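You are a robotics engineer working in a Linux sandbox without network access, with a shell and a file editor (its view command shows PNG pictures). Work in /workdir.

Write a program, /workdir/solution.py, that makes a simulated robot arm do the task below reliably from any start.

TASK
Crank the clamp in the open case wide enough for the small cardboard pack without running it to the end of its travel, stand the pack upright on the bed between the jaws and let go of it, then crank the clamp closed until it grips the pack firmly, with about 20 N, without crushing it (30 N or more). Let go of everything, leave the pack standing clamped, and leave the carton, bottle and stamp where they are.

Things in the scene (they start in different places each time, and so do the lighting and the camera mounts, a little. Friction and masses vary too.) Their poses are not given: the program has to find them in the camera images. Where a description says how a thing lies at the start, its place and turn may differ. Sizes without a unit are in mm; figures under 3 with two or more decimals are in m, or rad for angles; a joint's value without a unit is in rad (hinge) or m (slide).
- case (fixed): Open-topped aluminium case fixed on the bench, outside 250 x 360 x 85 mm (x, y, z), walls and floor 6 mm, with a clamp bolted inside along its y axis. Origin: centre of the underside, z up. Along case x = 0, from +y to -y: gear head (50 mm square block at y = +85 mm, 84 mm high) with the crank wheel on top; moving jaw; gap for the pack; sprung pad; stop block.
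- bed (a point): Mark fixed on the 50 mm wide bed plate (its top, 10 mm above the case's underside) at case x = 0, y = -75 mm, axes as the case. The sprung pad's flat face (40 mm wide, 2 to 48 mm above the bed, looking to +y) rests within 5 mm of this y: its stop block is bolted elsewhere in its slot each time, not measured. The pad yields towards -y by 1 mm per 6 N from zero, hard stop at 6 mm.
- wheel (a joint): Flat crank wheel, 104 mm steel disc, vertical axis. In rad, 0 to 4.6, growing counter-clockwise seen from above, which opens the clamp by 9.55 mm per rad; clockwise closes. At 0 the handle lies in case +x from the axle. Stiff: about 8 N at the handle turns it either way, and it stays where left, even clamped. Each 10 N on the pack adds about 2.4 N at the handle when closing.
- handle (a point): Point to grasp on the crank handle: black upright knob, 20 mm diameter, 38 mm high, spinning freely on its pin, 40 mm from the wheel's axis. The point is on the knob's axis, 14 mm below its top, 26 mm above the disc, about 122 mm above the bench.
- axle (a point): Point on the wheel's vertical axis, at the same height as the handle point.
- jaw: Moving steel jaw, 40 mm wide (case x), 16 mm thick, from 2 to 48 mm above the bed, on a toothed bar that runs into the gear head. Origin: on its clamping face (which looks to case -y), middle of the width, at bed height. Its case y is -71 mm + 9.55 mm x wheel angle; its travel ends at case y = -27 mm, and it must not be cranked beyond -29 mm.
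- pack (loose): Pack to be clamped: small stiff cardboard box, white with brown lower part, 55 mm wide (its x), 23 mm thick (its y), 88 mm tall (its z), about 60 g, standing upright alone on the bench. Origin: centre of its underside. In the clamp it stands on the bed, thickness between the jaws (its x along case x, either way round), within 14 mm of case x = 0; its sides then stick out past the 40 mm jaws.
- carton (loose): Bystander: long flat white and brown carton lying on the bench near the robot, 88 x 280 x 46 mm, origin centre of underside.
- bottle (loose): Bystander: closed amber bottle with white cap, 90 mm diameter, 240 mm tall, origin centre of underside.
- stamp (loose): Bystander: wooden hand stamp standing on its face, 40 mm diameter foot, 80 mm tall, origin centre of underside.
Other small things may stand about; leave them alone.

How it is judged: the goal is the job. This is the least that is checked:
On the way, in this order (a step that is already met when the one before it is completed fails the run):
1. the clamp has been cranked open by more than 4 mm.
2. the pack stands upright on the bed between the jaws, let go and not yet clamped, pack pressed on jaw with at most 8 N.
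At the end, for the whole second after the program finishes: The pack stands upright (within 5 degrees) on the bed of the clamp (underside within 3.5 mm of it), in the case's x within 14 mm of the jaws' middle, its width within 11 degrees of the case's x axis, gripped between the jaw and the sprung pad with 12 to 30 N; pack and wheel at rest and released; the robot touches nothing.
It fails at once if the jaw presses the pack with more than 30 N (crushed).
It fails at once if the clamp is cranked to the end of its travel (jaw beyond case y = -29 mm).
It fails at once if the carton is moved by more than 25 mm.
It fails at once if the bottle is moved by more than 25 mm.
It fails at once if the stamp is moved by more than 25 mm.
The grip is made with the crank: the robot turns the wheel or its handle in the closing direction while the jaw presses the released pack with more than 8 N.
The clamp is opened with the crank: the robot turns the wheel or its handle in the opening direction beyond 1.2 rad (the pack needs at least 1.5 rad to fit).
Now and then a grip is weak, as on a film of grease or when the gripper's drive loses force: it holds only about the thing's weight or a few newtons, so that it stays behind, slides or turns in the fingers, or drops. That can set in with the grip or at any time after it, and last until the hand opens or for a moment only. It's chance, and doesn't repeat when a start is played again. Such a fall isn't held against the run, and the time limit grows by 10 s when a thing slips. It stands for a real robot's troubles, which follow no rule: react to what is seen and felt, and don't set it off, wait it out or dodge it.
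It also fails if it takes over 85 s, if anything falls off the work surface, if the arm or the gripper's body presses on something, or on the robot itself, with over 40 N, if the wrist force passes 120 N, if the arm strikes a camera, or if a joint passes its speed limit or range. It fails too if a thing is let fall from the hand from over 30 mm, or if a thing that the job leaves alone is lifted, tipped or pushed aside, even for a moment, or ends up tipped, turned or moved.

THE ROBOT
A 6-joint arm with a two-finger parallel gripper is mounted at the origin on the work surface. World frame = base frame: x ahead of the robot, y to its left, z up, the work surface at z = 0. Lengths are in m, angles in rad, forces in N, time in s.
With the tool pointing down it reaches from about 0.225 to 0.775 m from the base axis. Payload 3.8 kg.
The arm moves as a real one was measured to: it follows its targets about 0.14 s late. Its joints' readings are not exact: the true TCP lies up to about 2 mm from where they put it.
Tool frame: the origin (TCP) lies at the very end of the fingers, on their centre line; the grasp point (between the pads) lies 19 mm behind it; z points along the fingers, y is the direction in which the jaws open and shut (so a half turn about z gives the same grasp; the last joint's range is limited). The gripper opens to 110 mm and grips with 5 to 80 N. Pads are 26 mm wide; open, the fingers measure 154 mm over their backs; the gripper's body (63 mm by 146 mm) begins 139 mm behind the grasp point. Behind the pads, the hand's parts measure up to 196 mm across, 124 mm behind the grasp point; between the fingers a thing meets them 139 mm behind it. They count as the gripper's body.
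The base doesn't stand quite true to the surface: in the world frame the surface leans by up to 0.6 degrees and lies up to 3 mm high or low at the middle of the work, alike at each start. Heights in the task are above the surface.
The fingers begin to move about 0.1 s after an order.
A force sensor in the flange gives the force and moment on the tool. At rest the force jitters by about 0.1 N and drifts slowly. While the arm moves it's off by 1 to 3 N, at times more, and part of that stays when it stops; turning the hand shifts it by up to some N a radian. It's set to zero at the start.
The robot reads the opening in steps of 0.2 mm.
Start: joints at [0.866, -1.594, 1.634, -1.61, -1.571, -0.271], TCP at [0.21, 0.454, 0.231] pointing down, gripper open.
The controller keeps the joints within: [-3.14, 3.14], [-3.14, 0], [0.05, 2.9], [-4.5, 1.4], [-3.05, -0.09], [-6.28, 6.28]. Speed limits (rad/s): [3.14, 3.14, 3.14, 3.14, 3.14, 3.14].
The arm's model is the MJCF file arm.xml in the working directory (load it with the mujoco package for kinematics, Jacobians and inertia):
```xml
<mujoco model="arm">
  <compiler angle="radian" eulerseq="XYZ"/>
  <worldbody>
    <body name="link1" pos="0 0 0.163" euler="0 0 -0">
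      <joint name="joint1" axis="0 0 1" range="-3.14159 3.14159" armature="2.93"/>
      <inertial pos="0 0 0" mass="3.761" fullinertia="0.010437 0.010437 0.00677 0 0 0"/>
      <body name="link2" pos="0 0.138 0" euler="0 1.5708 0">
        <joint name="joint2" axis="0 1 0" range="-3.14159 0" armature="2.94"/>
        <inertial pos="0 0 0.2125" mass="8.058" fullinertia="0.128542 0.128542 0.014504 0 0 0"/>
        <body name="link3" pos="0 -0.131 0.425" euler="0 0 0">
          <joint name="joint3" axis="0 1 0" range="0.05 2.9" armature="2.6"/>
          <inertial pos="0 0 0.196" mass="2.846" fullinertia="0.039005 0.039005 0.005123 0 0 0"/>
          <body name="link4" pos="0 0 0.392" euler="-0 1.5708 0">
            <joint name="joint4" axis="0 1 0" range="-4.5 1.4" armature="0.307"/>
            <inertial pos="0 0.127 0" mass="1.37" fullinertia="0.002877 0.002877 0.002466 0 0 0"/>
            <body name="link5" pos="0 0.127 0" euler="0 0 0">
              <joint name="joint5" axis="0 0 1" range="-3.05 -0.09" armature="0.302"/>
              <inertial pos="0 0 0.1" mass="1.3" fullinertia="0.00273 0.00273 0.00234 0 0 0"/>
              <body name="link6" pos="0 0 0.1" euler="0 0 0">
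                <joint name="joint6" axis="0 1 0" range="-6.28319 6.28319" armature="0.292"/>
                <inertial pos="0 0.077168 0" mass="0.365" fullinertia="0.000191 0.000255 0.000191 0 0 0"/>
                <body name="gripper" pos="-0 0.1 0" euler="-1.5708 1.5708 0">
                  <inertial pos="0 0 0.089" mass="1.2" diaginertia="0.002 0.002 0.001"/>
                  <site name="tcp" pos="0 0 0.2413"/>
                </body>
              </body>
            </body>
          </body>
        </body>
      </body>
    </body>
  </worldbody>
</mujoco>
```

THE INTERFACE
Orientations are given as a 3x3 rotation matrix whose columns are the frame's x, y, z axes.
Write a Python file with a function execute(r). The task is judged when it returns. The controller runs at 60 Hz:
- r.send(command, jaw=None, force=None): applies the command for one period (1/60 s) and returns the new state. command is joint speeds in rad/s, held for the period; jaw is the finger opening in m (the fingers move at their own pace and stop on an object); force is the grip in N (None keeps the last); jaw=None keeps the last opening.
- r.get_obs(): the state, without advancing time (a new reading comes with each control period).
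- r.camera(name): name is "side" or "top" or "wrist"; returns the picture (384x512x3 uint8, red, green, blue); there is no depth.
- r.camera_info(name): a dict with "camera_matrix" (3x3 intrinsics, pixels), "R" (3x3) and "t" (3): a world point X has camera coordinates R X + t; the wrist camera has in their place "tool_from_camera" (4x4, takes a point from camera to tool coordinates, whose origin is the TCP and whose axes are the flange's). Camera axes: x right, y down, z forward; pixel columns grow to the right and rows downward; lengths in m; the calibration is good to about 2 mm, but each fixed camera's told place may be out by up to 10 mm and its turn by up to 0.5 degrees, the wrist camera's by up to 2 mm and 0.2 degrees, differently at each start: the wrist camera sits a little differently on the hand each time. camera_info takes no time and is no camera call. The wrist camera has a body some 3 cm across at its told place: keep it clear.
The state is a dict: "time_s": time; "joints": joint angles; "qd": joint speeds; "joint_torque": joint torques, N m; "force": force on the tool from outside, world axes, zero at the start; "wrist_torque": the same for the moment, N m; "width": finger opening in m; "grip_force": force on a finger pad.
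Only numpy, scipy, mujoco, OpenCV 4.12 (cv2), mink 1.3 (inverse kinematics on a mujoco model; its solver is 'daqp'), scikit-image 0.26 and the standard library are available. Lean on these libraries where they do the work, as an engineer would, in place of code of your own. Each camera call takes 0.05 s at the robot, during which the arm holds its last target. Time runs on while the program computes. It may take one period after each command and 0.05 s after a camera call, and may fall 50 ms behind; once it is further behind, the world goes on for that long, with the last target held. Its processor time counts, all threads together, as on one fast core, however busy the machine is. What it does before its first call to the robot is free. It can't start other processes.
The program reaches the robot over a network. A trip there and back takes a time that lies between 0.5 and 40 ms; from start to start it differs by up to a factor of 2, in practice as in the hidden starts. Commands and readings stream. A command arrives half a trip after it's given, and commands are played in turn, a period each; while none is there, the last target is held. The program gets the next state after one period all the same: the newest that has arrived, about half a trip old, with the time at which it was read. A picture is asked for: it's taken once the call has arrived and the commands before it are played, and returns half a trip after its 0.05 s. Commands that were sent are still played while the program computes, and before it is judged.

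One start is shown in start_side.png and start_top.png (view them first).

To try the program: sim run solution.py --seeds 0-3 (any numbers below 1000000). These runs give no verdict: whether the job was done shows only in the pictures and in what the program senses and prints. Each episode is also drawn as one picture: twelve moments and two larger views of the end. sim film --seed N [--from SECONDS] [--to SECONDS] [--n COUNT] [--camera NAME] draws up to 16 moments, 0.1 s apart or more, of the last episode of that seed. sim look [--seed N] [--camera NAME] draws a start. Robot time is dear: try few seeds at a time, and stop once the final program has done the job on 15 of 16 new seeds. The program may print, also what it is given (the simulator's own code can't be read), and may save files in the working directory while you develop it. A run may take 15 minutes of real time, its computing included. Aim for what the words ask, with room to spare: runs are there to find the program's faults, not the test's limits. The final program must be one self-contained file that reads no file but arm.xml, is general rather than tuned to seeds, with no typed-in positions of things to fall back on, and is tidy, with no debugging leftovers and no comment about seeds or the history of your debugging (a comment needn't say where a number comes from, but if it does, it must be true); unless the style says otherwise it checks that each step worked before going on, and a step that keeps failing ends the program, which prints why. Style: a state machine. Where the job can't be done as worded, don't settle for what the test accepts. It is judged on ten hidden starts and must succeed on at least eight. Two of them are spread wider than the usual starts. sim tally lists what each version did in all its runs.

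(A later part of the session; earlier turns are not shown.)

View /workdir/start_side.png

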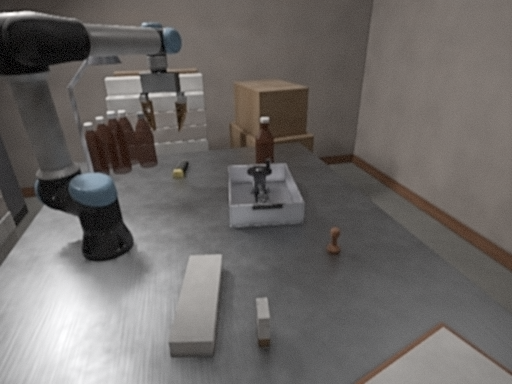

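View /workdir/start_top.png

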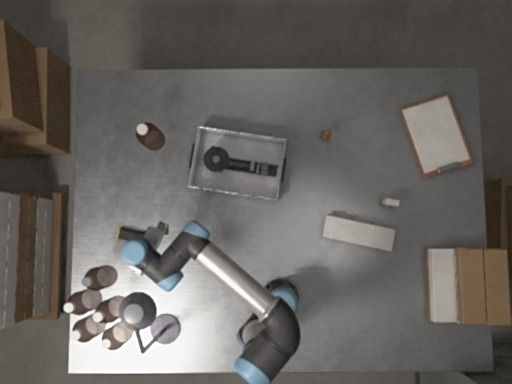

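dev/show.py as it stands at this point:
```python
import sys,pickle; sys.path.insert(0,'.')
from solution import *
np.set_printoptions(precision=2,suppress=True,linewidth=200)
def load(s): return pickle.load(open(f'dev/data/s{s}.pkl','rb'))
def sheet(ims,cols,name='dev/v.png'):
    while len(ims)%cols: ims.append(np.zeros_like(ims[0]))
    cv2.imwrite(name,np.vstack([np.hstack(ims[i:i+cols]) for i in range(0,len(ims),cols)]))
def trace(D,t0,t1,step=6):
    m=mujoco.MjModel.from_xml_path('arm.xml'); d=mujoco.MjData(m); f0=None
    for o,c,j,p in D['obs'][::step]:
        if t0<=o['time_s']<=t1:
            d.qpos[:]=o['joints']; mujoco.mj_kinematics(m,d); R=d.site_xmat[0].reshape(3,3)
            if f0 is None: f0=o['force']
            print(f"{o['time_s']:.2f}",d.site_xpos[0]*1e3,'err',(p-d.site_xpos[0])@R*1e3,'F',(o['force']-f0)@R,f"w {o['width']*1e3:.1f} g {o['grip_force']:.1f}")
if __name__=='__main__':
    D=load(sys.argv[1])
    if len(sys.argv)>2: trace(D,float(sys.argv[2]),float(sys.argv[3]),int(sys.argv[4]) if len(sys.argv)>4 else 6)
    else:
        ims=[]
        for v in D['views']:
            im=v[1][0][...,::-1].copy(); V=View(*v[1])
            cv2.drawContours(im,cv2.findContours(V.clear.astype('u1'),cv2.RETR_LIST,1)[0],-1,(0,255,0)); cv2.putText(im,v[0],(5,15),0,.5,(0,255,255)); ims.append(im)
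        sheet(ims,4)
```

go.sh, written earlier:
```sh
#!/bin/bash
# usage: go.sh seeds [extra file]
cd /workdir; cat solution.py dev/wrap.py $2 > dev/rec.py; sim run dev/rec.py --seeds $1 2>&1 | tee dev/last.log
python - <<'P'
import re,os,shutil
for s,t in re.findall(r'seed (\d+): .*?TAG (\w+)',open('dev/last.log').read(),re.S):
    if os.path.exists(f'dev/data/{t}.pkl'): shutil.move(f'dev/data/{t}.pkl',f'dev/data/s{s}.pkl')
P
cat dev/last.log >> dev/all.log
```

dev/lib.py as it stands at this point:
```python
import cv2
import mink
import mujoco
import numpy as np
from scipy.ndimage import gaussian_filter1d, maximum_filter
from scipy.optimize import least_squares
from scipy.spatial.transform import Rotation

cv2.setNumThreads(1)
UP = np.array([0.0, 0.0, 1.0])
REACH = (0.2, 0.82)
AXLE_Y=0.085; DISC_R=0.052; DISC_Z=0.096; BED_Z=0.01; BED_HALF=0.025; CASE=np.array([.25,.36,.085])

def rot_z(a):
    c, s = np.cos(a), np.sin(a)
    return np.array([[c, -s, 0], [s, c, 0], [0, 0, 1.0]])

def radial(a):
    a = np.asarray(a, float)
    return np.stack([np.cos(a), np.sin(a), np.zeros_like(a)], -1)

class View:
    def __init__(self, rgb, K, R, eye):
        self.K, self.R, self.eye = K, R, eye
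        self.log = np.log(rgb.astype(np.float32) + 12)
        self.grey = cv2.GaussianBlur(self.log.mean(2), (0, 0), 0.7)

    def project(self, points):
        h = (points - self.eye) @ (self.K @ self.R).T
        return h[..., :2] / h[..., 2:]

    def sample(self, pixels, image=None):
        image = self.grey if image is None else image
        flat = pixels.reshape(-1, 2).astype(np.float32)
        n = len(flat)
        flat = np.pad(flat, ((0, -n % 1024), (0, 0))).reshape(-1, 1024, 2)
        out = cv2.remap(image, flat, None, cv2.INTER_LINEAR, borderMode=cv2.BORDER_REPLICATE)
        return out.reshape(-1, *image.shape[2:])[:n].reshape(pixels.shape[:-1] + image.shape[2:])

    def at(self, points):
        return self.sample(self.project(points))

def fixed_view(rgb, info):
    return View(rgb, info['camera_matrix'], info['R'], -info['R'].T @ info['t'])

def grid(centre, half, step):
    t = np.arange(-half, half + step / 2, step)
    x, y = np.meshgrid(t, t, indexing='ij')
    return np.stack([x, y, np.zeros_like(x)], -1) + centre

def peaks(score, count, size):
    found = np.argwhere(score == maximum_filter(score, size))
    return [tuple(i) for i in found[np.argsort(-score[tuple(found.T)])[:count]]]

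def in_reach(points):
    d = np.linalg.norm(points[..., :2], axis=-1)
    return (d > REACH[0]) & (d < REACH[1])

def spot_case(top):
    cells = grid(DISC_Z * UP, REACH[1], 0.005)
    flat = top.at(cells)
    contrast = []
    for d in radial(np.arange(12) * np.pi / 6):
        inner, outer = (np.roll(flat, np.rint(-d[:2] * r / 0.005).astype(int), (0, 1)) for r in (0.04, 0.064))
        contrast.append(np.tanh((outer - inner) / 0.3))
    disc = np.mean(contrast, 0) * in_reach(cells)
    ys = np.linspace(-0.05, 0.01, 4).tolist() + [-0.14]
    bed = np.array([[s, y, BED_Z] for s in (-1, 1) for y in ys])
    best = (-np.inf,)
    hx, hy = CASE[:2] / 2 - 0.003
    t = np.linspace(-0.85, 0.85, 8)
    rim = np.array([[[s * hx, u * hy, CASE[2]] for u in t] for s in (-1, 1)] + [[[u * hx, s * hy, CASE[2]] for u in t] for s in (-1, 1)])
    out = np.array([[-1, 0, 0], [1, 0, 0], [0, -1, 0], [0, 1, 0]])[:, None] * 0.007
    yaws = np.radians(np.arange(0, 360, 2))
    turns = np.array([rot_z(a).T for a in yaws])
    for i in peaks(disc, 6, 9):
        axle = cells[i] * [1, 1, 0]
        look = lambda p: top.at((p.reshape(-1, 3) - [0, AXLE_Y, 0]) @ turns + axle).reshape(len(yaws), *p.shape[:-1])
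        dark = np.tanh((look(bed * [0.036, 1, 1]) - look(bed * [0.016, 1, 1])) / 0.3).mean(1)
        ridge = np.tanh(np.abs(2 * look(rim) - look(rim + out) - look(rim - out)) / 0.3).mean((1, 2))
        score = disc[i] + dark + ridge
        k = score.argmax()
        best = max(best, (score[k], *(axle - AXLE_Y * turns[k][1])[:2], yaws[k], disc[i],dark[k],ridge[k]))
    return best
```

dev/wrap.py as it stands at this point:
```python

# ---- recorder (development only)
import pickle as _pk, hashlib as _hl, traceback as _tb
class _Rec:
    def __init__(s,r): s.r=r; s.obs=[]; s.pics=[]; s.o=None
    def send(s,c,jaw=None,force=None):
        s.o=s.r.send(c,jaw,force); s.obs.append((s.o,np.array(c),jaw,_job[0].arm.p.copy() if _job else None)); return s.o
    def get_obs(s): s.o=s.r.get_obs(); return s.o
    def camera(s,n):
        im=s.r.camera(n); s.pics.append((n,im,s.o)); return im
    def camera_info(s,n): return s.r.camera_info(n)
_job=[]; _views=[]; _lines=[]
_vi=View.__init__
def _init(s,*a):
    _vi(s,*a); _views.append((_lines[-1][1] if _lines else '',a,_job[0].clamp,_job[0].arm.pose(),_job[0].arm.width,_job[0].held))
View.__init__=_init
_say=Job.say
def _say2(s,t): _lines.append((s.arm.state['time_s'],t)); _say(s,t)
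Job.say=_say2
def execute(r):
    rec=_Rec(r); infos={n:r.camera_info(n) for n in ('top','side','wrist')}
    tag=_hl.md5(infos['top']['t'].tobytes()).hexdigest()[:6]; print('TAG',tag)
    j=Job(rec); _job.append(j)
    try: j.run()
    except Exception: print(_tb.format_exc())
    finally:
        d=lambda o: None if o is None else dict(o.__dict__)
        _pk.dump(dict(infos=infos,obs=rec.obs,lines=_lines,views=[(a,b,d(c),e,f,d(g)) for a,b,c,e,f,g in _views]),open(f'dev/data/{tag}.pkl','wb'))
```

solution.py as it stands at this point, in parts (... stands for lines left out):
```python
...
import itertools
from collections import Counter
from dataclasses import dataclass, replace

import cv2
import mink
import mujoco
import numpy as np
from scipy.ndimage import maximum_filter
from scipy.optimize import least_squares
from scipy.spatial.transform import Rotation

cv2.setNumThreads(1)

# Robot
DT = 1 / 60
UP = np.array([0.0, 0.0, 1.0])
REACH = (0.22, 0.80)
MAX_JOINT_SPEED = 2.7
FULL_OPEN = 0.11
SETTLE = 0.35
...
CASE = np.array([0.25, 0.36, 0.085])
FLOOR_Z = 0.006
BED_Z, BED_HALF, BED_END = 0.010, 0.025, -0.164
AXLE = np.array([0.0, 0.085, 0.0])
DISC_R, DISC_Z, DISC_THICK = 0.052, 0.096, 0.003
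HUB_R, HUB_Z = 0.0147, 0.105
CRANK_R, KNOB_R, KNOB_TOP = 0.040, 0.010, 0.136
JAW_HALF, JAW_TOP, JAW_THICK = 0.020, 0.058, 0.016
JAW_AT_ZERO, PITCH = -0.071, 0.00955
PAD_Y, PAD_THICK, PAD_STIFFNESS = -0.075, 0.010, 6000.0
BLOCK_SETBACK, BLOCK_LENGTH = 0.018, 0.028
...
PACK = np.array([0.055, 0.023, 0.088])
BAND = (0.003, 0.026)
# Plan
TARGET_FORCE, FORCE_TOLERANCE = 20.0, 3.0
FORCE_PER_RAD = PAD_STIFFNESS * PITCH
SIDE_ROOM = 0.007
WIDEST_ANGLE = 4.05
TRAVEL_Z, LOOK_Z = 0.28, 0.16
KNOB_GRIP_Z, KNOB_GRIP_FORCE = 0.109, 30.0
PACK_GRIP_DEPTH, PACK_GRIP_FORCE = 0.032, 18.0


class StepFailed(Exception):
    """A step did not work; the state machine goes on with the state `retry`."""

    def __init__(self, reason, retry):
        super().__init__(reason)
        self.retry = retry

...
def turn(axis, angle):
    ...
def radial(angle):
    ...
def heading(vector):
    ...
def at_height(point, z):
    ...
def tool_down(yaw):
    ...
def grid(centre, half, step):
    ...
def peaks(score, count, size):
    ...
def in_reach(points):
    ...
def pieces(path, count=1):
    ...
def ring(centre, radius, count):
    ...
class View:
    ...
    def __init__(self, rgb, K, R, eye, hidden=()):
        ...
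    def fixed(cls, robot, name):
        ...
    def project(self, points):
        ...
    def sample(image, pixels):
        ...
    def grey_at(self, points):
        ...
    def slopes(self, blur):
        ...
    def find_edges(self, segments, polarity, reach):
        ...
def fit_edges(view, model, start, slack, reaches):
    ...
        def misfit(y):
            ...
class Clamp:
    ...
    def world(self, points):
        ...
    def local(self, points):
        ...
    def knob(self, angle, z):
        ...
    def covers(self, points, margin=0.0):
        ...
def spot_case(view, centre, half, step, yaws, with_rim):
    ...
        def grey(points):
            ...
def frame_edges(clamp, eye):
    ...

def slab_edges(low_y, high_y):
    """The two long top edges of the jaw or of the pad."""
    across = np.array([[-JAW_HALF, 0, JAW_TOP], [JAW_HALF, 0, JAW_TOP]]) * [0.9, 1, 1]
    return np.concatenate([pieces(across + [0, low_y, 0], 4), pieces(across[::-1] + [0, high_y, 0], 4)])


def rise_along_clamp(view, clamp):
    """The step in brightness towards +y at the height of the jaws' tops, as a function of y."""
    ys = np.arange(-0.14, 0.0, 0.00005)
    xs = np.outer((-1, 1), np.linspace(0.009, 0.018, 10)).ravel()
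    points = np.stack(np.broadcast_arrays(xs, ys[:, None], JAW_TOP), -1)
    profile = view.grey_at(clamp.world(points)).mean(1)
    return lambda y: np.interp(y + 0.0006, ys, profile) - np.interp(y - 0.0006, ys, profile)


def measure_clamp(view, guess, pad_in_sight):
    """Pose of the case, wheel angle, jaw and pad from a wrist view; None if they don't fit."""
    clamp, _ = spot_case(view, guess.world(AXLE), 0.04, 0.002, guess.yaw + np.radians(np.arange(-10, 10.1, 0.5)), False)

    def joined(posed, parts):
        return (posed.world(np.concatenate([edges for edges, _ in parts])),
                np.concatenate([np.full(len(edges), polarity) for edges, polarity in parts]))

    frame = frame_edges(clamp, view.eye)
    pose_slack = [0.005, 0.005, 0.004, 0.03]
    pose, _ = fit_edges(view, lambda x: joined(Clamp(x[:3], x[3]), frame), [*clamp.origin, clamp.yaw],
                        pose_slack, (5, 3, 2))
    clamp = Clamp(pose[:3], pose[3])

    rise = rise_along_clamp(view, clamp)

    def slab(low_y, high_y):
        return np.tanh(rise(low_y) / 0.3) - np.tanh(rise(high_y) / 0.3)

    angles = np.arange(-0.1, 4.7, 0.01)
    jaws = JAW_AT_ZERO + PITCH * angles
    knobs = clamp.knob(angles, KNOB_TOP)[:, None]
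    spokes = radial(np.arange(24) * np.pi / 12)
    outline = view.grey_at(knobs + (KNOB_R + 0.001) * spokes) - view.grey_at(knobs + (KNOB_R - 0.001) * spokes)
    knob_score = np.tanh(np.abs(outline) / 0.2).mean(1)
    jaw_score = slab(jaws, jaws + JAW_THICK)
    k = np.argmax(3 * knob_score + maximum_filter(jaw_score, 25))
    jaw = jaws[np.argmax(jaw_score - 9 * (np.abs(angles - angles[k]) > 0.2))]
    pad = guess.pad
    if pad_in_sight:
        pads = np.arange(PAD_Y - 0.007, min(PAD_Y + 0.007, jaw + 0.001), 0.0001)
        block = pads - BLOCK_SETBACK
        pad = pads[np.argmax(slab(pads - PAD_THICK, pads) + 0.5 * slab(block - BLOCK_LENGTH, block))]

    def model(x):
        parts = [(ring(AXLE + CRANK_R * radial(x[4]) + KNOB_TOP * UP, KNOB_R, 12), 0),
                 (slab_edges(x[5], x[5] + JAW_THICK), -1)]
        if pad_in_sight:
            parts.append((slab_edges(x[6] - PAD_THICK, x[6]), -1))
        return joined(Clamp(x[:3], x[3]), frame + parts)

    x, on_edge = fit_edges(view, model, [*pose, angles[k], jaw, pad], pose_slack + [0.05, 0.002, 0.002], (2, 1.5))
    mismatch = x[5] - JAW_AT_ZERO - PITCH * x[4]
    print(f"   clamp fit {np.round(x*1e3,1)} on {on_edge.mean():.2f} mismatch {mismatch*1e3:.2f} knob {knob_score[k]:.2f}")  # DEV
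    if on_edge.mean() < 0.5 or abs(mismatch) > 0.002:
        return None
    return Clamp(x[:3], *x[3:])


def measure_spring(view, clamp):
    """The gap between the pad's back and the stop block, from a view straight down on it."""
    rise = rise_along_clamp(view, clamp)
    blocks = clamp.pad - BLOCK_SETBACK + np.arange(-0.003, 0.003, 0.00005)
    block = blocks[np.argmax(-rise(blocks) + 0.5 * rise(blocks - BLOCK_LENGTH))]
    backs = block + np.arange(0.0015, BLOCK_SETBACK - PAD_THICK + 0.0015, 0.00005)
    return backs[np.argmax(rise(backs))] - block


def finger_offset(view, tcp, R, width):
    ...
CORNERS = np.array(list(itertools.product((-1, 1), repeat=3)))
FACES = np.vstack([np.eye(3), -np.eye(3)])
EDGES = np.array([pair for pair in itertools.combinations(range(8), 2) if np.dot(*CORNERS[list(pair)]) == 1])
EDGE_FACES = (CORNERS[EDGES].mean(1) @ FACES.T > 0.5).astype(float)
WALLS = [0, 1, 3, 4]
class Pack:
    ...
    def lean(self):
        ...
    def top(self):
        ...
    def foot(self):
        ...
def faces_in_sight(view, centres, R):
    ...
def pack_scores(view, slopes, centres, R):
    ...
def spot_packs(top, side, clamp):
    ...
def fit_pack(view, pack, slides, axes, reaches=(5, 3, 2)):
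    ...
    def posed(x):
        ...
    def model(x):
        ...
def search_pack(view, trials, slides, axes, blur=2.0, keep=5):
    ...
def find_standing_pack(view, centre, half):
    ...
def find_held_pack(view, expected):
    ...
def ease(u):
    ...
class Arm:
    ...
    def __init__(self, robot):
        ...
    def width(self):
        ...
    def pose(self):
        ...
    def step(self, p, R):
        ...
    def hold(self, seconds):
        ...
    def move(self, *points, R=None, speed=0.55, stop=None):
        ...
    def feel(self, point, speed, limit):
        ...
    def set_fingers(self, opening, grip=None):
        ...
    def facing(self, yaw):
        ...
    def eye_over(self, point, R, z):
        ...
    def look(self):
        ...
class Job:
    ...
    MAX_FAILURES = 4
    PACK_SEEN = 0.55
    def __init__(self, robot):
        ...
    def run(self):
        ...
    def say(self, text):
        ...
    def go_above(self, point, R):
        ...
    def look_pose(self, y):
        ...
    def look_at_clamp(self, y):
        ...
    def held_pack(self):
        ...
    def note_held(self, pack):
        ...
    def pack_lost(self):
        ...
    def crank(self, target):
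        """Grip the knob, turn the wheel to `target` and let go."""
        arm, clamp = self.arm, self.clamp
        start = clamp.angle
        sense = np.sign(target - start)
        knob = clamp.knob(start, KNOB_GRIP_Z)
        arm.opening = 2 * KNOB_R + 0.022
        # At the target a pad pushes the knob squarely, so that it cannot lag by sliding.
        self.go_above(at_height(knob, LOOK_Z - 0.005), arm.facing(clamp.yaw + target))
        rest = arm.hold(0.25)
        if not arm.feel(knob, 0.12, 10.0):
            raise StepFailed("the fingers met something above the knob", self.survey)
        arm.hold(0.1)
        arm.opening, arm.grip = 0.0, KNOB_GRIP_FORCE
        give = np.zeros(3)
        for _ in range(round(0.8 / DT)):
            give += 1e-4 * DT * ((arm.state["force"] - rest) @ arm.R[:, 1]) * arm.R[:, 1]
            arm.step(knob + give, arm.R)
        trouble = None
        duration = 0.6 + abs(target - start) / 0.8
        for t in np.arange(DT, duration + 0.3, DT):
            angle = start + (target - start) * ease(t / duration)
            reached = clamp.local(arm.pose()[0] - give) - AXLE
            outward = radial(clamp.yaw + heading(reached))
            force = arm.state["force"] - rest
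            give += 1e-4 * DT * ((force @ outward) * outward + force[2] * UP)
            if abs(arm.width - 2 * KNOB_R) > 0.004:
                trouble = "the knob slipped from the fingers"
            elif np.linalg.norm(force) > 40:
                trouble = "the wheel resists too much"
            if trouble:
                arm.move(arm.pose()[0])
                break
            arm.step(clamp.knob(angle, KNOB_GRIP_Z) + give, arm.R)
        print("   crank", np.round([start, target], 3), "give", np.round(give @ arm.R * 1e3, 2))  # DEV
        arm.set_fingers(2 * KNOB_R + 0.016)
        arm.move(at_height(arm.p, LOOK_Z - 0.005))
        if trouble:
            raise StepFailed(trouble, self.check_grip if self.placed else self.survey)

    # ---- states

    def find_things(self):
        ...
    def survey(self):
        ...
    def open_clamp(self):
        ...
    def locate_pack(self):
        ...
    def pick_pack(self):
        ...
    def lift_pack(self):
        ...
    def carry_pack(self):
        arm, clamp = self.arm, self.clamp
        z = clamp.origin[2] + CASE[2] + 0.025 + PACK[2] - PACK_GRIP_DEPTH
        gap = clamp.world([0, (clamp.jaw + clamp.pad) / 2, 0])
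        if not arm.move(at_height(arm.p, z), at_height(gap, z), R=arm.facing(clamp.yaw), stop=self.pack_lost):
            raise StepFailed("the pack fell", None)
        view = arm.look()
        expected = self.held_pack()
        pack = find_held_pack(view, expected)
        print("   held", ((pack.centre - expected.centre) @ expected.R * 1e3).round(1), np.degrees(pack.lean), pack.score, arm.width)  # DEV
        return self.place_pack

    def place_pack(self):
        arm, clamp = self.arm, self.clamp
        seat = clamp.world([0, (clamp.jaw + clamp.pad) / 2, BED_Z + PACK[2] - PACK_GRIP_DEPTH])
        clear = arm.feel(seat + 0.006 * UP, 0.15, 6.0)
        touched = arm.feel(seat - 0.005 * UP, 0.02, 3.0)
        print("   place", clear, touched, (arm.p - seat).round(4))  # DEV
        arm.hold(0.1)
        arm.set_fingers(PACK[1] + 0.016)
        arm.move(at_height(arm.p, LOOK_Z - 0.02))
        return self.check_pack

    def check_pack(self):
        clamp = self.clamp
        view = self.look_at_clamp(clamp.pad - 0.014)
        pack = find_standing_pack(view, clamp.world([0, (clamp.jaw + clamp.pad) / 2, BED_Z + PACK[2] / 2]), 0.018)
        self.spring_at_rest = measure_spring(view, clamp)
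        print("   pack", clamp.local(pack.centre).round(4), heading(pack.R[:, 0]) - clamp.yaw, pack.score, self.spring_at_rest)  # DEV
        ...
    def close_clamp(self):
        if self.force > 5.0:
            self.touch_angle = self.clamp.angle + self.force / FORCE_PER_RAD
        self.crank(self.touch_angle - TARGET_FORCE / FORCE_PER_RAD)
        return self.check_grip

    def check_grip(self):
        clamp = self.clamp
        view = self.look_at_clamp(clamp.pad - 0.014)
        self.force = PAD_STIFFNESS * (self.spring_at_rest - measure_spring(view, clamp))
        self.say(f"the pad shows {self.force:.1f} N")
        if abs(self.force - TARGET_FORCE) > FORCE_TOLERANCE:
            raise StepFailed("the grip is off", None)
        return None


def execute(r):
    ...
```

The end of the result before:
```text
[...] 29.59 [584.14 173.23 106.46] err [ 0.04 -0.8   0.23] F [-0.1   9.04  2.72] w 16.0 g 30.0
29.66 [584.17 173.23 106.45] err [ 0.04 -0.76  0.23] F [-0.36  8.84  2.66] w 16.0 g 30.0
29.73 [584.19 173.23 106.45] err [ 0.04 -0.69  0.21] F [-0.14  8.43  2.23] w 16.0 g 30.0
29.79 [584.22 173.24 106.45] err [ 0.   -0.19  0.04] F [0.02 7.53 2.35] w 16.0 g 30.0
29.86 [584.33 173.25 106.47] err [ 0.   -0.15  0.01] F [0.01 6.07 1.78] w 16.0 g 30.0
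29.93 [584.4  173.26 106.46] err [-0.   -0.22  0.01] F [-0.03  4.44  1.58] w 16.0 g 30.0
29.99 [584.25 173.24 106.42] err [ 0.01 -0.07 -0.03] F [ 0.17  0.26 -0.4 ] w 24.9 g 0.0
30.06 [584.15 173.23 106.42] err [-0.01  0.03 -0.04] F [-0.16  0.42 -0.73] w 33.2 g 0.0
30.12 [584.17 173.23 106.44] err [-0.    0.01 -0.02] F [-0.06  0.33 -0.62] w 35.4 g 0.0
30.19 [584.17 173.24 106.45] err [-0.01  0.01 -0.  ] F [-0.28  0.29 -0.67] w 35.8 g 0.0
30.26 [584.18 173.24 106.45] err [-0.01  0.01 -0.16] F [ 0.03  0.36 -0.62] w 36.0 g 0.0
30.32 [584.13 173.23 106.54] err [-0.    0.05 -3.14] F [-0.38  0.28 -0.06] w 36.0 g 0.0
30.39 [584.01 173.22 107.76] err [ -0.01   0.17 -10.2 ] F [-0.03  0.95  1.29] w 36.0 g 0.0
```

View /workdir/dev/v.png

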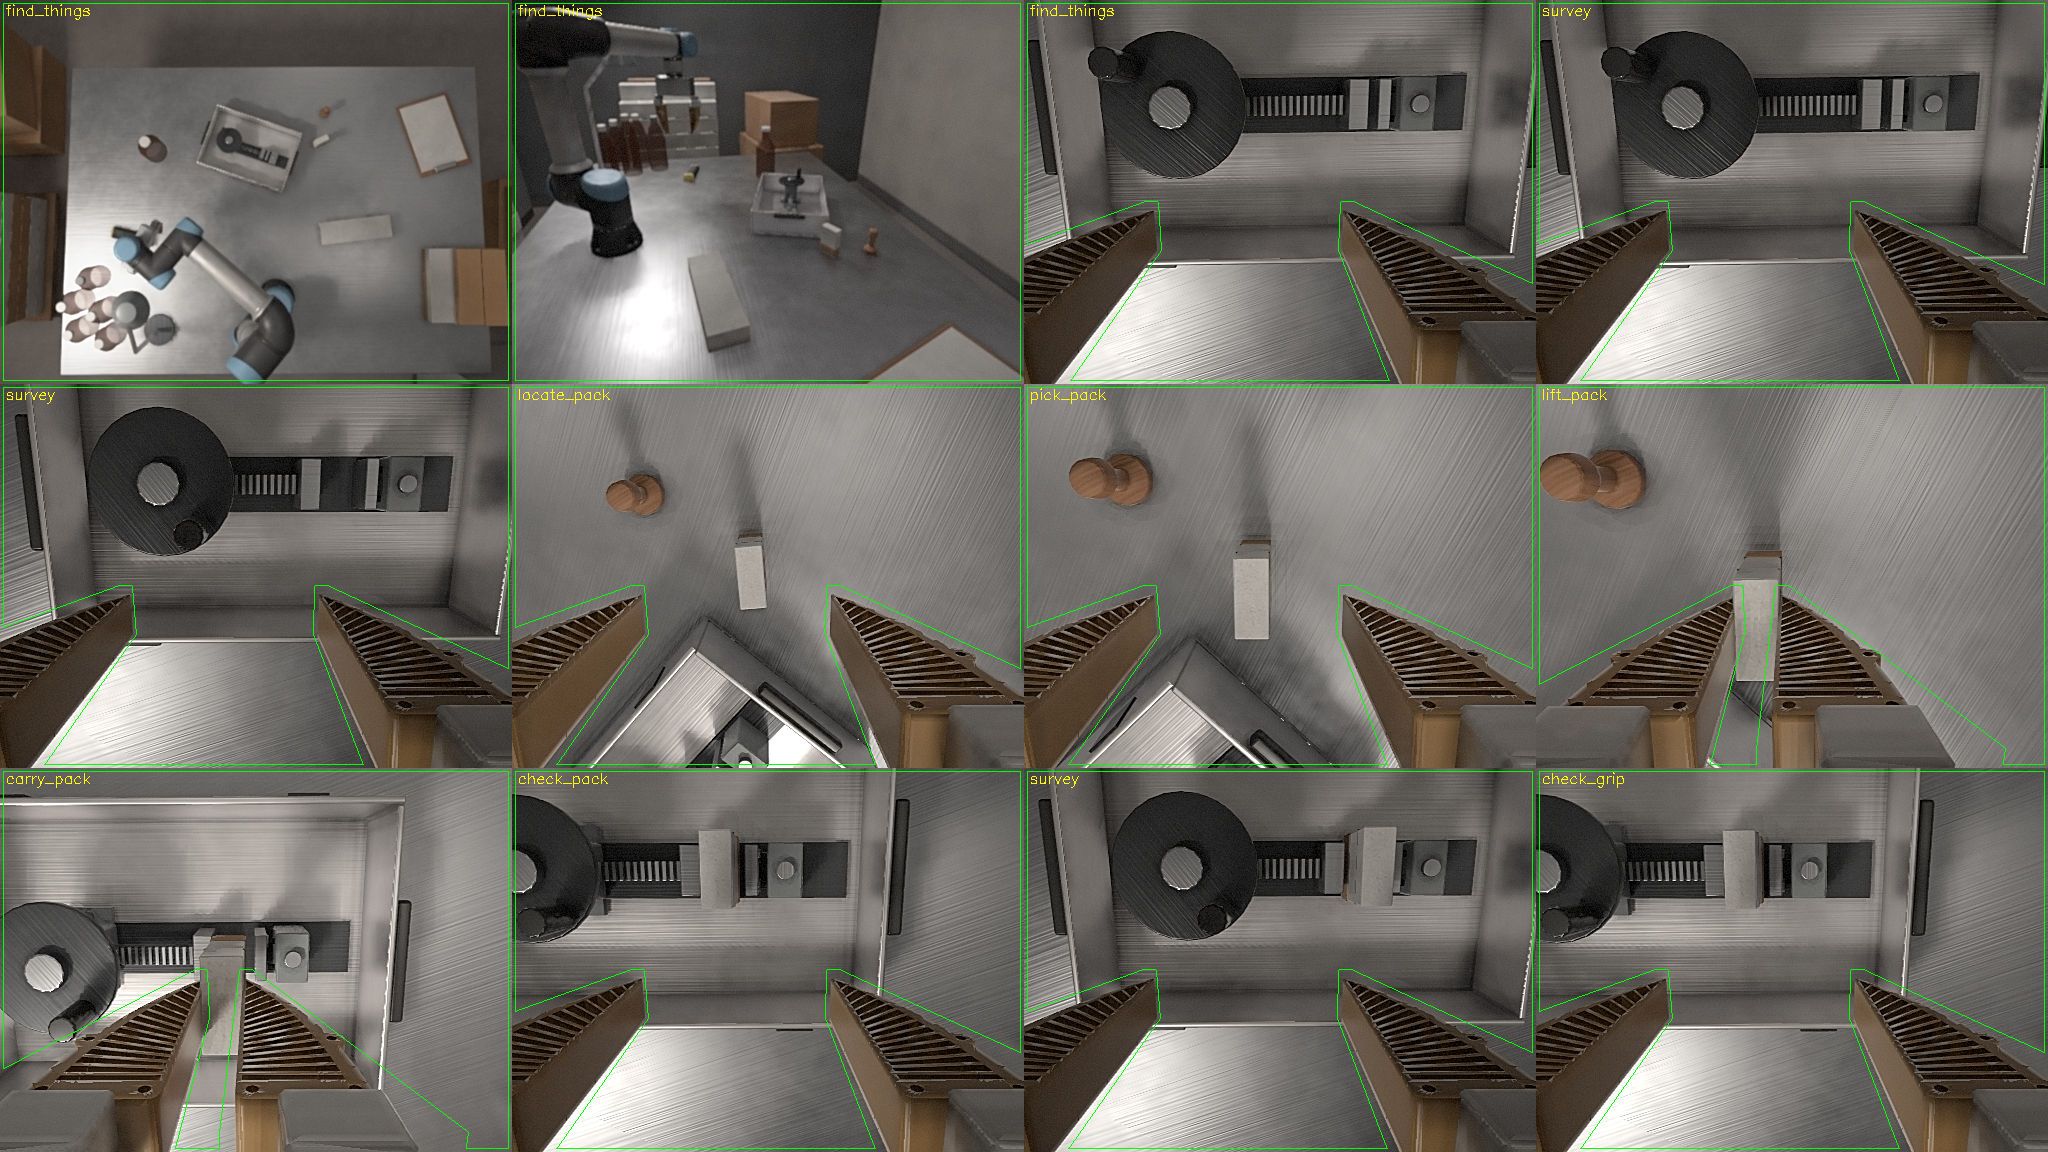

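```bash
cd /workdir; cat > dev/pad.py <<'E'
import sys; sys.path.insert(0,'dev')
from show import *
ims=[]
for s in sys.argv[1:]:
  D=load(s)
  for v in D['views']:
    if v[0] in('check_pack','check_grip'):
        V=View(*v[1]); c=Clamp(**v[2])
        ys=np.arange(-20,-130,-.125)/1e3; xs=np.arange(26,-26,-.2)/1e3
        P=np.stack(np.broadcast_arrays(xs[:,None],ys,.058),-1); u=V.project(c.world(P)).astype('f4')
        im=cv2.remap(v[1][0],u[...,0],u[...,1],cv2.INTER_CUBIC)[...,::-1]; im=(255*(im/255.)**.7).astype('u1').copy()
        pr=V.grey_at(c.world(P))[(np.abs(xs)<.018)].mean(0)
        cv2.polylines(im,[np.stack([np.arange(len(ys)),250-(pr-2.8)*90],1).astype('i4')],False,(0,255,255))
        for y in (c.pad,c.pad-.01,c.pad-.018,c.pad-.046): k=int((-y*1e3-20)*8); cv2.line(im,(k,0),(k,15),(0,0,255))
        cv2.putText(im,s+' '+v[0],(5,15),0,.5,(0,255,255)); ims.append(im)
sheet(ims,2)
E
python dev/pad.py 0
```

View /workdir/dev/v.png

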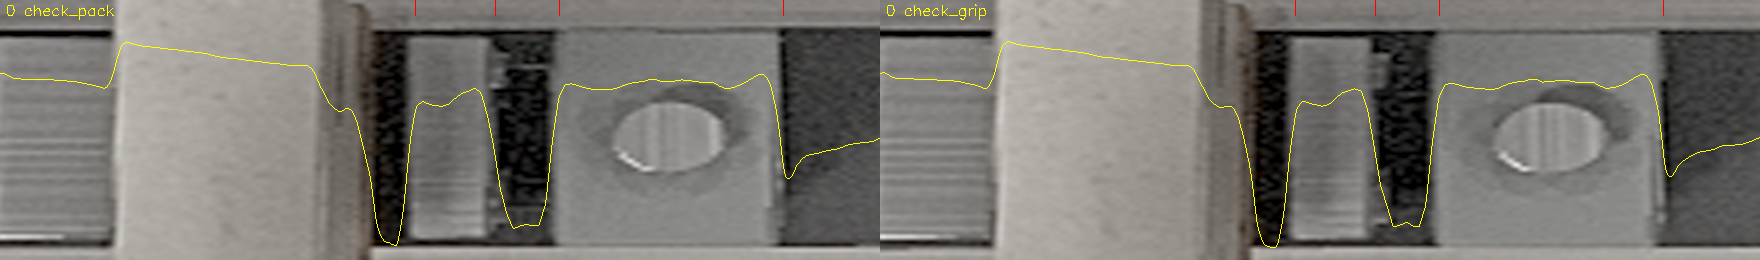

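```bash
cd /workdir; python dev/show.py 0 19.55 19.9 1 | cut -c1-120
```

```text
19.55 [ 625.03 -181.72   85.96] err [ -0.27   0.2  -31.04] F [0. 0. 0.] w 22.2 g 18.0
19.57 [ 625.06 -181.74   89.31] err [ -0.23   0.18 -32.42] F [-0.56  0.1  -0.64] w 22.2 g 18.0
19.58 [ 625.12 -181.77   92.93] err [ -0.19   0.14 -33.48] F [-0.03  0.86 -0.53] w 22.2 g 18.0
19.60 [ 625.18 -181.79   96.76] err [ -0.14   0.1  -34.2 ] F [ 0.23  0.8  -0.23] w 22.2 g 18.0
19.62 [ 625.24 -181.83  100.79] err [ -0.07   0.06 -34.54] F [ 0.21  0.56 -1.13] w 22.2 g 18.0
19.63 [ 625.32 -181.86  104.95] err [ -0.02   0.01 -34.53] F [ 1.38 -0.09 -1.83] w 22.2 g 18.0
19.65 [ 625.39 -181.9   109.23] err [  0.05  -0.03 -34.15] F [ 0.92  0.43 -2.44] w 22.2 g 18.0
19.67 [ 625.47 -181.94  113.56] err [  0.1   -0.08 -33.4 ] F [ 0.67  0.14 -1.14] w 22.4 g 13.0
19.68 [ 625.54 -181.98  117.92] err [  0.18  -0.11 -32.3 ] F [ 0.71 -0.04 -1.7 ] w 22.6 g 8.0
19.70 [ 625.61 -182.01  122.23] err [  0.29  -0.14 -30.88] F [-0.57 -0.14 -2.05] w 22.6 g 6.4
19.72 [ 625.68 -182.05  126.48] err [  0.54  -0.13 -29.15] F [ 0.17 -0.95 -3.23] w 22.8 g 5.7
19.73 [ 625.74 -182.07  130.6 ] err [  0.97  -0.06 -27.15] F [ 0.53 -0.5  -3.89] w 22.8 g 5.4
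19.75 [ 625.8  -182.07  134.56] err [  1.61   0.06 -24.93] F [-0.02 -1.   -3.91] w 22.8 g 5.2
19.77 [ 625.84 -182.03  138.31] err [  2.49   0.25 -22.53] F [-0.65 -0.16 -4.25] w 22.6 g 5.1
19.78 [ 625.86 -181.94  141.83] err [  3.65   0.54 -20.02] F [-0.18 -0.37 -3.59] w 21.7 g 19.6
19.80 [ 625.82 -181.79  145.03] err [  5.1    0.94 -17.5 ] F [-0.14 -0.25 -3.89] w 21.7 g 18.0
19.82 [ 625.77 -181.57  147.97] err [  6.85   1.43 -14.96] F [-1.2  -1.2  -4.64] w 21.7 g 18.0
19.83 [ 625.69 -181.19  150.59] err [  8.85   2.01 -12.53] F [-0.98 -0.99 -3.38] w 21.7 g 18.0
19.85 [ 625.56 -180.63  152.9 ] err [ 11.08   2.66 -10.28] F [-1.59 -1.2  -3.51] w 21.7 g 18.0
19.87 [ 625.37 -179.85  154.87] err [13.5   3.39 -8.31] F [-2.08 -1.59 -3.39] w 21.7 g 18.0
19.88 [ 625.13 -178.81  156.53] err [16.09  4.21 -6.65] F [-1.62 -1.37 -3.66] w 21.7 g 18.0
19.90 [ 624.82 -177.48  157.9 ] err [18.81  5.11 -5.29] F [-1.93 -1.61 -4.36] w 21.7 g 18.0
```

```bash
cd /workdir; python - <<'E'
s=open('solution.py').read()
def rep(a,b,new):
    global s
    i=s.index(a); j=s.index(b,i); s=s[:i]+new+s[j:]
rep("def rise_along_clamp","def measure_clamp",'''def rise_along_clamp(view, clamp, inner=0.009, outer=0.018):
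    """The step in brightness towards +y at the height of the jaws' tops, as a function of y.

    It is taken on the two strips inner < |x| < outer, relative to their mean brightness."""
    ys = np.arange(-0.14, 0.0, 0.00005)
    xs = np.outer((-1, 1), np.linspace(inner, outer, 10)).ravel()
    points = np.stack(np.broadcast_arrays(xs, ys[:, None], JAW_TOP), -1)
    profile = np.exp(view.grey_at(clamp.world(points))).mean(1)
    profile = gaussian_filter1d(profile / profile.mean(), 5)
    return lambda y: np.interp(y + 0.0006, ys, profile) - np.interp(y - 0.0006, ys, profile)


''')
s=s.replace("import maximum_filter","import gaussian_filter1d, maximum_filter")
s=s.replace('''    rise = rise_along_clamp(view, clamp)
    blocks =''','''    rise = rise_along_clamp(view, clamp, 0.0, 0.007)
    blocks =''')
rep("        give = np.zeros(3)\n","        print(\"   crank",'''        give = np.zeros(3)
        for _ in range(round(0.9 / DT)):
            give += ADMITTANCE * DT * ((arm.state["force"] - rest) @ arm.R[:, 1]) * arm.R[:, 1]
            arm.step(knob + give, arm.R)
        print("   grip give", np.round(give @ arm.R * 1e3, 2), arm.width)  # DEV
        trouble = None
        angle, rate, arrived = start, 0.0, 0.0
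        while arrived < 0.25:
            spoke = clamp.local(arm.pose()[0] - give) - AXLE
            reached = angle + (heading(spoke) - angle + np.pi) % (2 * np.pi) - np.pi
            outward = radial(clamp.yaw + reached)
            force = arm.state["force"] - rest
            effort = -sense * force @ np.cross(UP, outward)
            _crank.append((arm.state["time_s"], angle, reached, effort, force @ outward, *(give @ arm.R)))  # DEV
            give += ADMITTANCE * DT * ((force @ outward) * outward + force[2] * UP)
            if not KNOB_R < arm.width < 2.6 * KNOB_R:
                trouble = "the knob slipped from the fingers"
            elif np.linalg.norm(force) > 35:
                trouble = "the wheel resists too much"
            if trouble:
                arm.move(arm.pose()[0])
                break
            left = sense * (target - reached)
            rate = min(rate + 3.0 * DT, 1.2, 2.0 * left + 0.04) if left > 0.01 else 0.0
            arrived += DT * (rate == 0)
            angle += sense * rate * DT
            arm.step(clamp.knob(angle, KNOB_GRIP_Z) + give, arm.R)
''')
s=s.replace("PACK_GRIP_DEPTH, PACK_GRIP_FORCE = 0.032, 18.0\n","PACK_GRIP_DEPTH, PACK_GRIP_FORCE = 0.032, 18.0\nADMITTANCE = 3e-4\n_crank = []  # DEV\n")
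rep("        return self.place_pack\n","        print(\"   place",'''        self.note_held(pack)
        return self.place_pack

    def place_pack(self):
        arm, clamp = self.arm, self.clamp
        centre = clamp.world([0, (clamp.jaw + clamp.pad) / 2, BED_Z + PACK[2] / 2])
        R = turn(UP, heading(self.held_pack().R[:, 0])) @ self.held.R.T
        seat = centre - R @ self.held.centre
        arm.move(at_height(seat, arm.p[2]), R=R)
        clear = arm.feel(seat + 0.005 * UP, 0.2, 6.0)
        touched = arm.feel(seat - 0.005 * UP, 0.02, 3.0)
''')
s=s.replace('''            raise StepFailed("the grip is off", None)''','''            raise StepFailed("the grip is off", self.survey)''')
s=s.replace('''        self.say(f"the pad shows {self.force:.1f} N")
''','''        self.say(f"the pad shows {self.force:.1f} N")
        measure_clamp(self.look_at_clamp(0.02), self.clamp, False)  # DEV
''')
s=s.replace("cv2.setNumThreads(1)\n","cv2.setNumThreads(1)\nnp.set_printoptions(suppress=True, linewidth=200)  # DEV\n")
open('solution.py','w').write(s)
w=open('dev/wrap.py').read().replace("lines=_lines,","lines=_lines,crank=globals().get('_crank'),"); open('dev/wrap.py','w').write(w)
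E
python - <<'E'
import sys; sys.path.insert(0,'/workdir/dev'); import os; os.chdir('/workdir')
from show import *
D=load(0)
for v in D['views']:
    if v[0] in('check_pack','check_grip'): print(measure_spring(View(*v[1]),Clamp(**v[2])))
E
dev/go.sh 2,13,14,22
```

```text
0.007749999999999993
0.007699999999999985
seed 2: ran (60.48 s, 1.3 s of it while the program computed)
  peaks (forces smoothed over 0.04 s; joint_speed as a share of its limit): {'wrist_N': 32.87, 'joint_speed': 0.85}
  printed:
    TAG 52ae81
      0.0 s  find_things
       case Clamp(origin=array([ 0.46113356, -0.0084398 ,  0.        ]), yaw=np.float64(-0.31415926535897953), angle=0.0, jaw=-0.071, pad=-0.075) 0.85121727 [(array([ 0.472, -0.312,  0.044]), np.float64(1.93)), (array([0.232, 0.536, 0.044]), np.float64(1.44)), (array([0.28 , 0.568, 0.044]), np.float64(1.37))]
       finger offset 0.0
      3.6 s  survey
       clamp fit [ 440.    -8.2   -2.3 -270.5  690.4  -65.1  -73.5] on 0.84 mismatch -0.67 knob 0.80
      4.1 s  wheel at 0.690 rad, jaws meet the pack at 2.217 rad
      4.1 s  open_clamp
       grip give [ 0.   -0.63  0.  ] 0.017253
       crank [0.69  3.683] give [-0.17 -2.81 -0.66]
     11.4 s  survey
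       clamp fit [ 438.5  -13.4   -4.8 -271.4 4150.9  -31.1  -68.5] on 0.52 mismatch 0.28 knob 0.47
     12.4 s  wheel at 4.151 rad, jaws meet the pack at 2.635 rad
     12.4 s  locate_pack
       pack [ 0.4531 -0.3102  0.0392] 0.9624890914639455 0.9858413201767959
     14.2 s  pick_pack
       pack [ 0.4521 -0.3105  0.0392] 0.9644069699128507 0.8814536908816463
     17.3 s  lift_pack
       held [-1.1  0.   3.1] 0.09917744311183706 0.7507308202572878 0.022152
     18.0 s  carry_pack
       held [-0.8  0.   2.1] 0.05430677496430569 0.8105449424553477 0.022152
     20.1 s  place_pack
       place True False [ 0.0001 -0.      0.0016]
     23.1 s  check_pack
       pack [ 0.0003 -0.0475  0.054 ] 3.1442079922256587 1.026272069157186 0.008099999999999996
     24.4 s  survey
       clamp fit [ 440.    -7.7   -2.7 -270.5 3685.8  -36.5  -68.5] on 0.85 mismatch -0.68 knob 0.77
     25.5 s  close_clamp
       grip give [-0.    1.19  0.  ] 0.017253
       crank [3.686 2.286] give [-0.39  1.29 -0.57]
     31.6 s  check_grip
     32.9 s  the pad shows 9.0 N
       clamp fit [ 439.9   -7.8   -2.7 -271.6 2300.6  -47.2  -68.5] on 0.83 mismatch 1.80 knob 0.78
     34.0 s  check_grip failed: the grip is off
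     34.0 s  survey
       clamp fit [ 439.9   -7.8   -2.8 -271.5 2300.5  -49.4  -68.5] on 0.79 mismatch -0.37 knob 0.76
     34.6 s  close_clamp
       grip give [-0.    0.35  0.  ] 0.017253
       crank [2.3   2.109] give [-0.02  0.35 -0.88]
     39.8 s  check_grip
     41.2 s  the pad shows 11.1 N
       clamp fit [ 440.    -7.8   -2.8 -271.1 2160.3  -50.8  -68.5] on 0.82 mismatch -0.43 knob 0.83
     42.3 s  check_grip failed: the grip is off
     42.3 s  survey
       clamp fit [ 440.    -7.9   -2.6 -270.  2159.6  -50.7  -68.5] on 0.82 mismatch -0.30 knob 0.82
     42.9 s  close_clamp
       grip give [-0.    0.34  0.  ] 0.017253
       crank [2.16  2.004] give [-0.01  0.34 -1.01]
     48.2 s  check_grip
     49.7 s  the pad shows 16.2 N
       clamp fit [ 440.    -7.8   -2.7 -270.9 2069.8  -51.6  -68.5] on 0.82 mismatch -0.36 knob 0.80
     50.8 s  check_grip failed: the grip is off
     50.8 s  survey
       clamp fit [ 440.    -7.8   -2.7 -270.8 2068.7  -51.7  -68.5] on 0.82 mismatch -0.49 knob 0.84
     51.3 s  close_clamp
       grip give [-0.   0.2  0. ] 0.017253
       crank [2.069 2.002] give [-0.06  0.2  -1.04]
     56.5 s  check_grip
     58.0 s  the pad shows 15.9 N
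       clamp fit [ 439.9   -7.8   -2.7 -271.6 2070.7  -51.6  -68.5] on 0.83 mismatch -0.35 knob 0.81
     59.1 s  check_grip failed: the grip is off
     59.1 s  giving up: the grip is off
seed 13: ran (37.29 s, 1.29 s of it while the program computed)
  peaks (forces smoothed over 0.04 s; joint_speed as a share of its limit): {'wrist_N': 26.84, 'joint_speed': 0.81}
  printed:
    TAG 7dee88
      0.0 s  find_things
       case Clamp(origin=array([0.52327916, 0.12957854, 0.        ]), yaw=np.float64(-0.22689280275926318), angle=0.0, jaw=-0.071, pad=-0.075) 0.7176552 [(array([ 0.552, -0.24 ,  0.044]), np.float64(1.79)), (array([0.224, 0.56 , 0.044]), np.float64(1.37)), (array([ 0.272, -0.336,  0.044]), np.float64(1.23))]
       finger offset 0.0
      3.5 s  survey
       clamp fit [ 505.6  130.    -1.  -150.8  362.7  -68.3  -71.5] on 0.82 mismatch -0.75 knob 0.85
      4.0 s  wheel at 0.363 rad, jaws meet the pack at 2.434 rad
      4.0 s  open_clamp
       grip give [ 0.   -0.59 -0.  ] 0.017253
       crank [0.363 3.9  ] give [-0.02 -1.15 -0.67]
     11.9 s  survey
       clamp fit [ 505.6  130.3   -1.9 -150.5 3898.2  -34.5  -71.5] on 0.83 mismatch -0.71 knob 0.82
     13.1 s  wheel at 3.898 rad, jaws meet the pack at 2.427 rad
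     13.1 s  locate_pack
       pack [ 0.5318 -0.2451  0.0421] 1.6222211629390195 0.7523407662021352
     15.0 s  pick_pack
       pack [ 0.5313 -0.2449  0.0421] 1.6066089208065362 1.0574379986586102
     18.1 s  lift_pack
       held [ 0.7  0.  -2. ] 0.3824371764327388 0.8037685609612932 0.022152
     18.8 s  carry_pack
       held [ 0.1 -0.  -0.4] 0.8151804803874692 0.8205609396957265 0.022152
     21.0 s  place_pack
       place True False [-0.0001  0.     -0.0009]
     24.2 s  check_pack
       pack [ 0.0002 -0.0516  0.054 ] 0.012782366636088338 0.9627618729580788 0.008199999999999985
     25.4 s  survey
       clamp fit [ 505.6  130.5   -1.6 -150.2 3897.2  -34.5  -71.5] on 0.83 mismatch -0.71 knob 0.81
     26.6 s  close_clamp
       grip give [-0.    0.58 -0.  ] 0.017253
       crank [3.897 2.078] give [-0.77  0.78 -0.93]
     33.3 s  check_grip
     34.7 s  the pad shows 22.2 N
       clamp fit [ 505.6  130.4   -1.7 -150.3 2103.6  -51.7  -71.5] on 0.79 mismatch -0.77 knob 0.80
seed 14: ran (64.33 s, 1.42 s of it while the program computed)
  peaks (forces smoothed over 0.04 s; joint_speed as a share of its limit): {'wrist_N': 16.99, 'joint_speed': 0.76}
  printed:
    TAG 132edb
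      0.0 s  find_things
       case Clamp(origin=array([0.62939962, 0.1852963 , 0.        ]), yaw=np.float64(0.26179938779914946), angle=0.0, jaw=-0.071, pad=-0.075) 0.8641474 [(array([ 0.608, -0.216,  0.044]), np.float64(1.64)), (array([ 0.232, -0.288,  0.044]), np.float64(1.38)), (array([0.208, 0.472, 0.044]), np.float64(1.34))]
       finger offset 0.000599999999999992
      3.5 s  survey
       clamp fit [631.  170.7  -3.  268.9 710.6 -65.2 -75.1] on 0.88 mismatch -0.98 knob 0.77
      4.0 s  wheel at 0.711 rad, jaws meet the pack at 2.076 rad
      4.0 s  open_clamp
       grip give [-0.   -0.62  0.  ] 0.017253
       crank [0.711 3.542] give [-0.02 -2.18 -0.59]
     11.2 s  survey
       clamp fit [ 630.6  170.6   -3.1  266.6 3546.8  -37.9  -75.2] on 0.88 mismatch -0.74 knob 0.71
     12.1 s  wheel at 3.547 rad, jaws meet the pack at 2.041 rad
     12.1 s  locate_pack
       pack [ 0.6259 -0.24    0.0409] 0.1357318239812709 1.001071238923761
     14.0 s  pick_pack
       pack [ 0.625  -0.2408  0.0409] 0.1318546134318985 1.1346351421059993
     17.0 s  lift_pack
       held [ 0.6 -0.  -0.1] 0.5307596564194177 0.7665537000228186 0.022152
     17.8 s  carry_pack
       held [0.1 0.  0.6] 0.12113898620043397 0.7700558721390085 0.022152
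     19.9 s  place_pack
       place True False [-0.      0.     -0.0001]
     23.0 s  check_pack
       pack [ 0.0007 -0.055   0.054 ] 0.0014792132835809157 1.0364938770427352 0.008049999999999988
     24.3 s  survey
       clamp fit [ 630.7  170.8   -3.2  268.3 3543.6  -38.   -75.2] on 0.88 mismatch -0.82 knob 0.71
     25.5 s  close_clamp
       grip give [0.   1.87 0.  ] 0.017253
       crank [3.544 1.692] give [-0.6   2.2  -1.13]
     32.6 s  check_grip
     34.4 s  the pad shows 13.2 N
       clamp fit [ 630.6  170.7   -2.9  267.8 1717.7  -55.7  -75.2] on 0.85 mismatch -1.13 knob 0.85
     35.5 s  check_grip failed: the grip is off
     35.5 s  survey
       clamp fit [ 630.6  170.7   -3.   267.7 1716.7  -55.7  -75.2] on 0.85 mismatch -1.12 knob 0.87
     36.0 s  close_clamp
       grip give [-0.    0.09  0.  ] 0.017253
       crank [1.717 1.598] give [-0.07  0.1  -1.17]
     41.7 s  check_grip
     43.5 s  the pad shows 15.6 N
       clamp fit [ 630.6  170.7   -3.   266.9 1684.3  -56.1  -75.2] on 0.84 mismatch -1.16 knob 0.86
     44.6 s  check_grip failed: the grip is off
     44.6 s  survey
       clamp fit [ 630.6  170.7   -3.   267.  1683.9  -56.   -75.2] on 0.85 mismatch -1.11 knob 0.86
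     45.2 s  close_clamp
       grip give [0.   0.02 0.  ] 0.017253
       crank [1.684 1.607] give [-0.    0.02 -1.06]
     50.7 s  check_grip
     52.6 s  the pad shows 15.3 N
       clamp fit [ 630.7  170.8   -3.   269.1 1692.4  -56.   -75.2] on 0.85 mismatch -1.15 knob 0.86
     53.7 s  check_grip failed: the grip is off
     53.7 s  survey
       clamp fit [ 630.7  170.7   -3.   269.2 1691.5  -55.9  -75.2] on 0.85 mismatch -1.09 knob 0.81
     54.3 s  close_clamp
       grip give [ 0.   -0.02 -0.  ] 0.017253
       crank [1.691 1.609] give [-0.08 -0.01 -1.14]
     59.9 s  check_grip
     61.8 s  the pad shows 15.0 N
       clamp fit [ 630.7  170.7   -3.   268.1 1698.6  -56.   -75.2] on 0.85 mismatch -1.22 knob 0.83
     62.9 s  check_grip failed: the grip is off
     62.9 s  giving up: the grip is off
seed 22: ran (36.95 s, 1.24 s of it while the program computed)
  peaks (forces smoothed over 0.04 s; joint_speed as a share of its limit): {'wrist_N': 23.26, 'joint_speed': 0.83}
  printed:
    TAG f024c2
      0.0 s  find_things
       case Clamp(origin=array([0.55628492, 0.05786564, 0.        ]), yaw=np.float64(0.10471975511965978), angle=0.0, jaw=-0.071, pad=-0.075) 0.8063073 [(array([ 0.624, -0.296,  0.044]), np.float64(1.57)), (array([0.24 , 0.576, 0.044]), np.float64(1.28)), (array([ 0.2  , -0.376,  0.044]), np.float64(1.08))]
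       finger offset 0.000599999999999992
      3.5 s  survey
       clamp fit [556.7  75.1  -3.1 126.2 596.7 -66.1 -71. ] on 0.91 mismatch -0.80 knob 0.86
      4.1 s  wheel at 0.597 rad, jaws meet the pack at 2.495 rad
      4.1 s  open_clamp
       grip give [-0.   -0.58 -0.  ] 0.017253
       crank [0.597 3.961] give [ 0.49 -2.94 -0.99]
     11.8 s  survey
       clamp fit [ 556.9   74.9   -3.4  124.4 3976.4  -33.8  -71.1] on 0.90 mismatch -0.80 knob 0.80
     13.0 s  wheel at 3.976 rad, jaws meet the pack at 2.479 rad
     13.0 s  locate_pack
       pack [ 0.6176 -0.2835  0.0406] 2.01030492819282 1.0920066401108204
     14.9 s  pick_pack
       pack [ 0.6177 -0.284   0.0406] 2.0053843340570996 0.9965226877683098
     18.0 s  lift_pack
       held [0.5 0.  0.2] 0.5257275797377826 0.8099623541343468 0.022152
     18.7 s  carry_pack
       held [-0.1 -0.   0.9] 0.08984709974160014 0.771149437887013 0.022152
     20.8 s  place_pack
       place True False [ 0.     -0.      0.0004]
     23.9 s  check_pack
       pack [ 0.0013 -0.0507  0.054 ] 0.025073406803611142 0.9428080958681679 0.008349999999999982
     25.2 s  survey
       clamp fit [ 557.    75.    -3.4  125.9 3972.   -33.8  -71.1] on 0.88 mismatch -0.72 knob 0.78
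     26.4 s  close_clamp
       grip give [0.   0.68 0.  ] 0.017253
       crank [3.972 2.13 ] give [-0.73  1.18 -0.78]
     33.0 s  check_grip
     34.4 s  the pad shows 21.0 N
       clamp fit [ 556.9   74.9   -3.5  125.  2149.4  -48.3  -71.1] on 0.85 mismatch 2.13 knob 0.83
seed 2 drawn, picture: /workdir/pics/film_7_2.png
seed 13 drawn, picture: /workdir/pics/film_7_13.png
seed 14 drawn, picture: /workdir/pics/film_7_14.png
seed 22 drawn, picture: /workdir/pics/film_7_22.png
4 run
```

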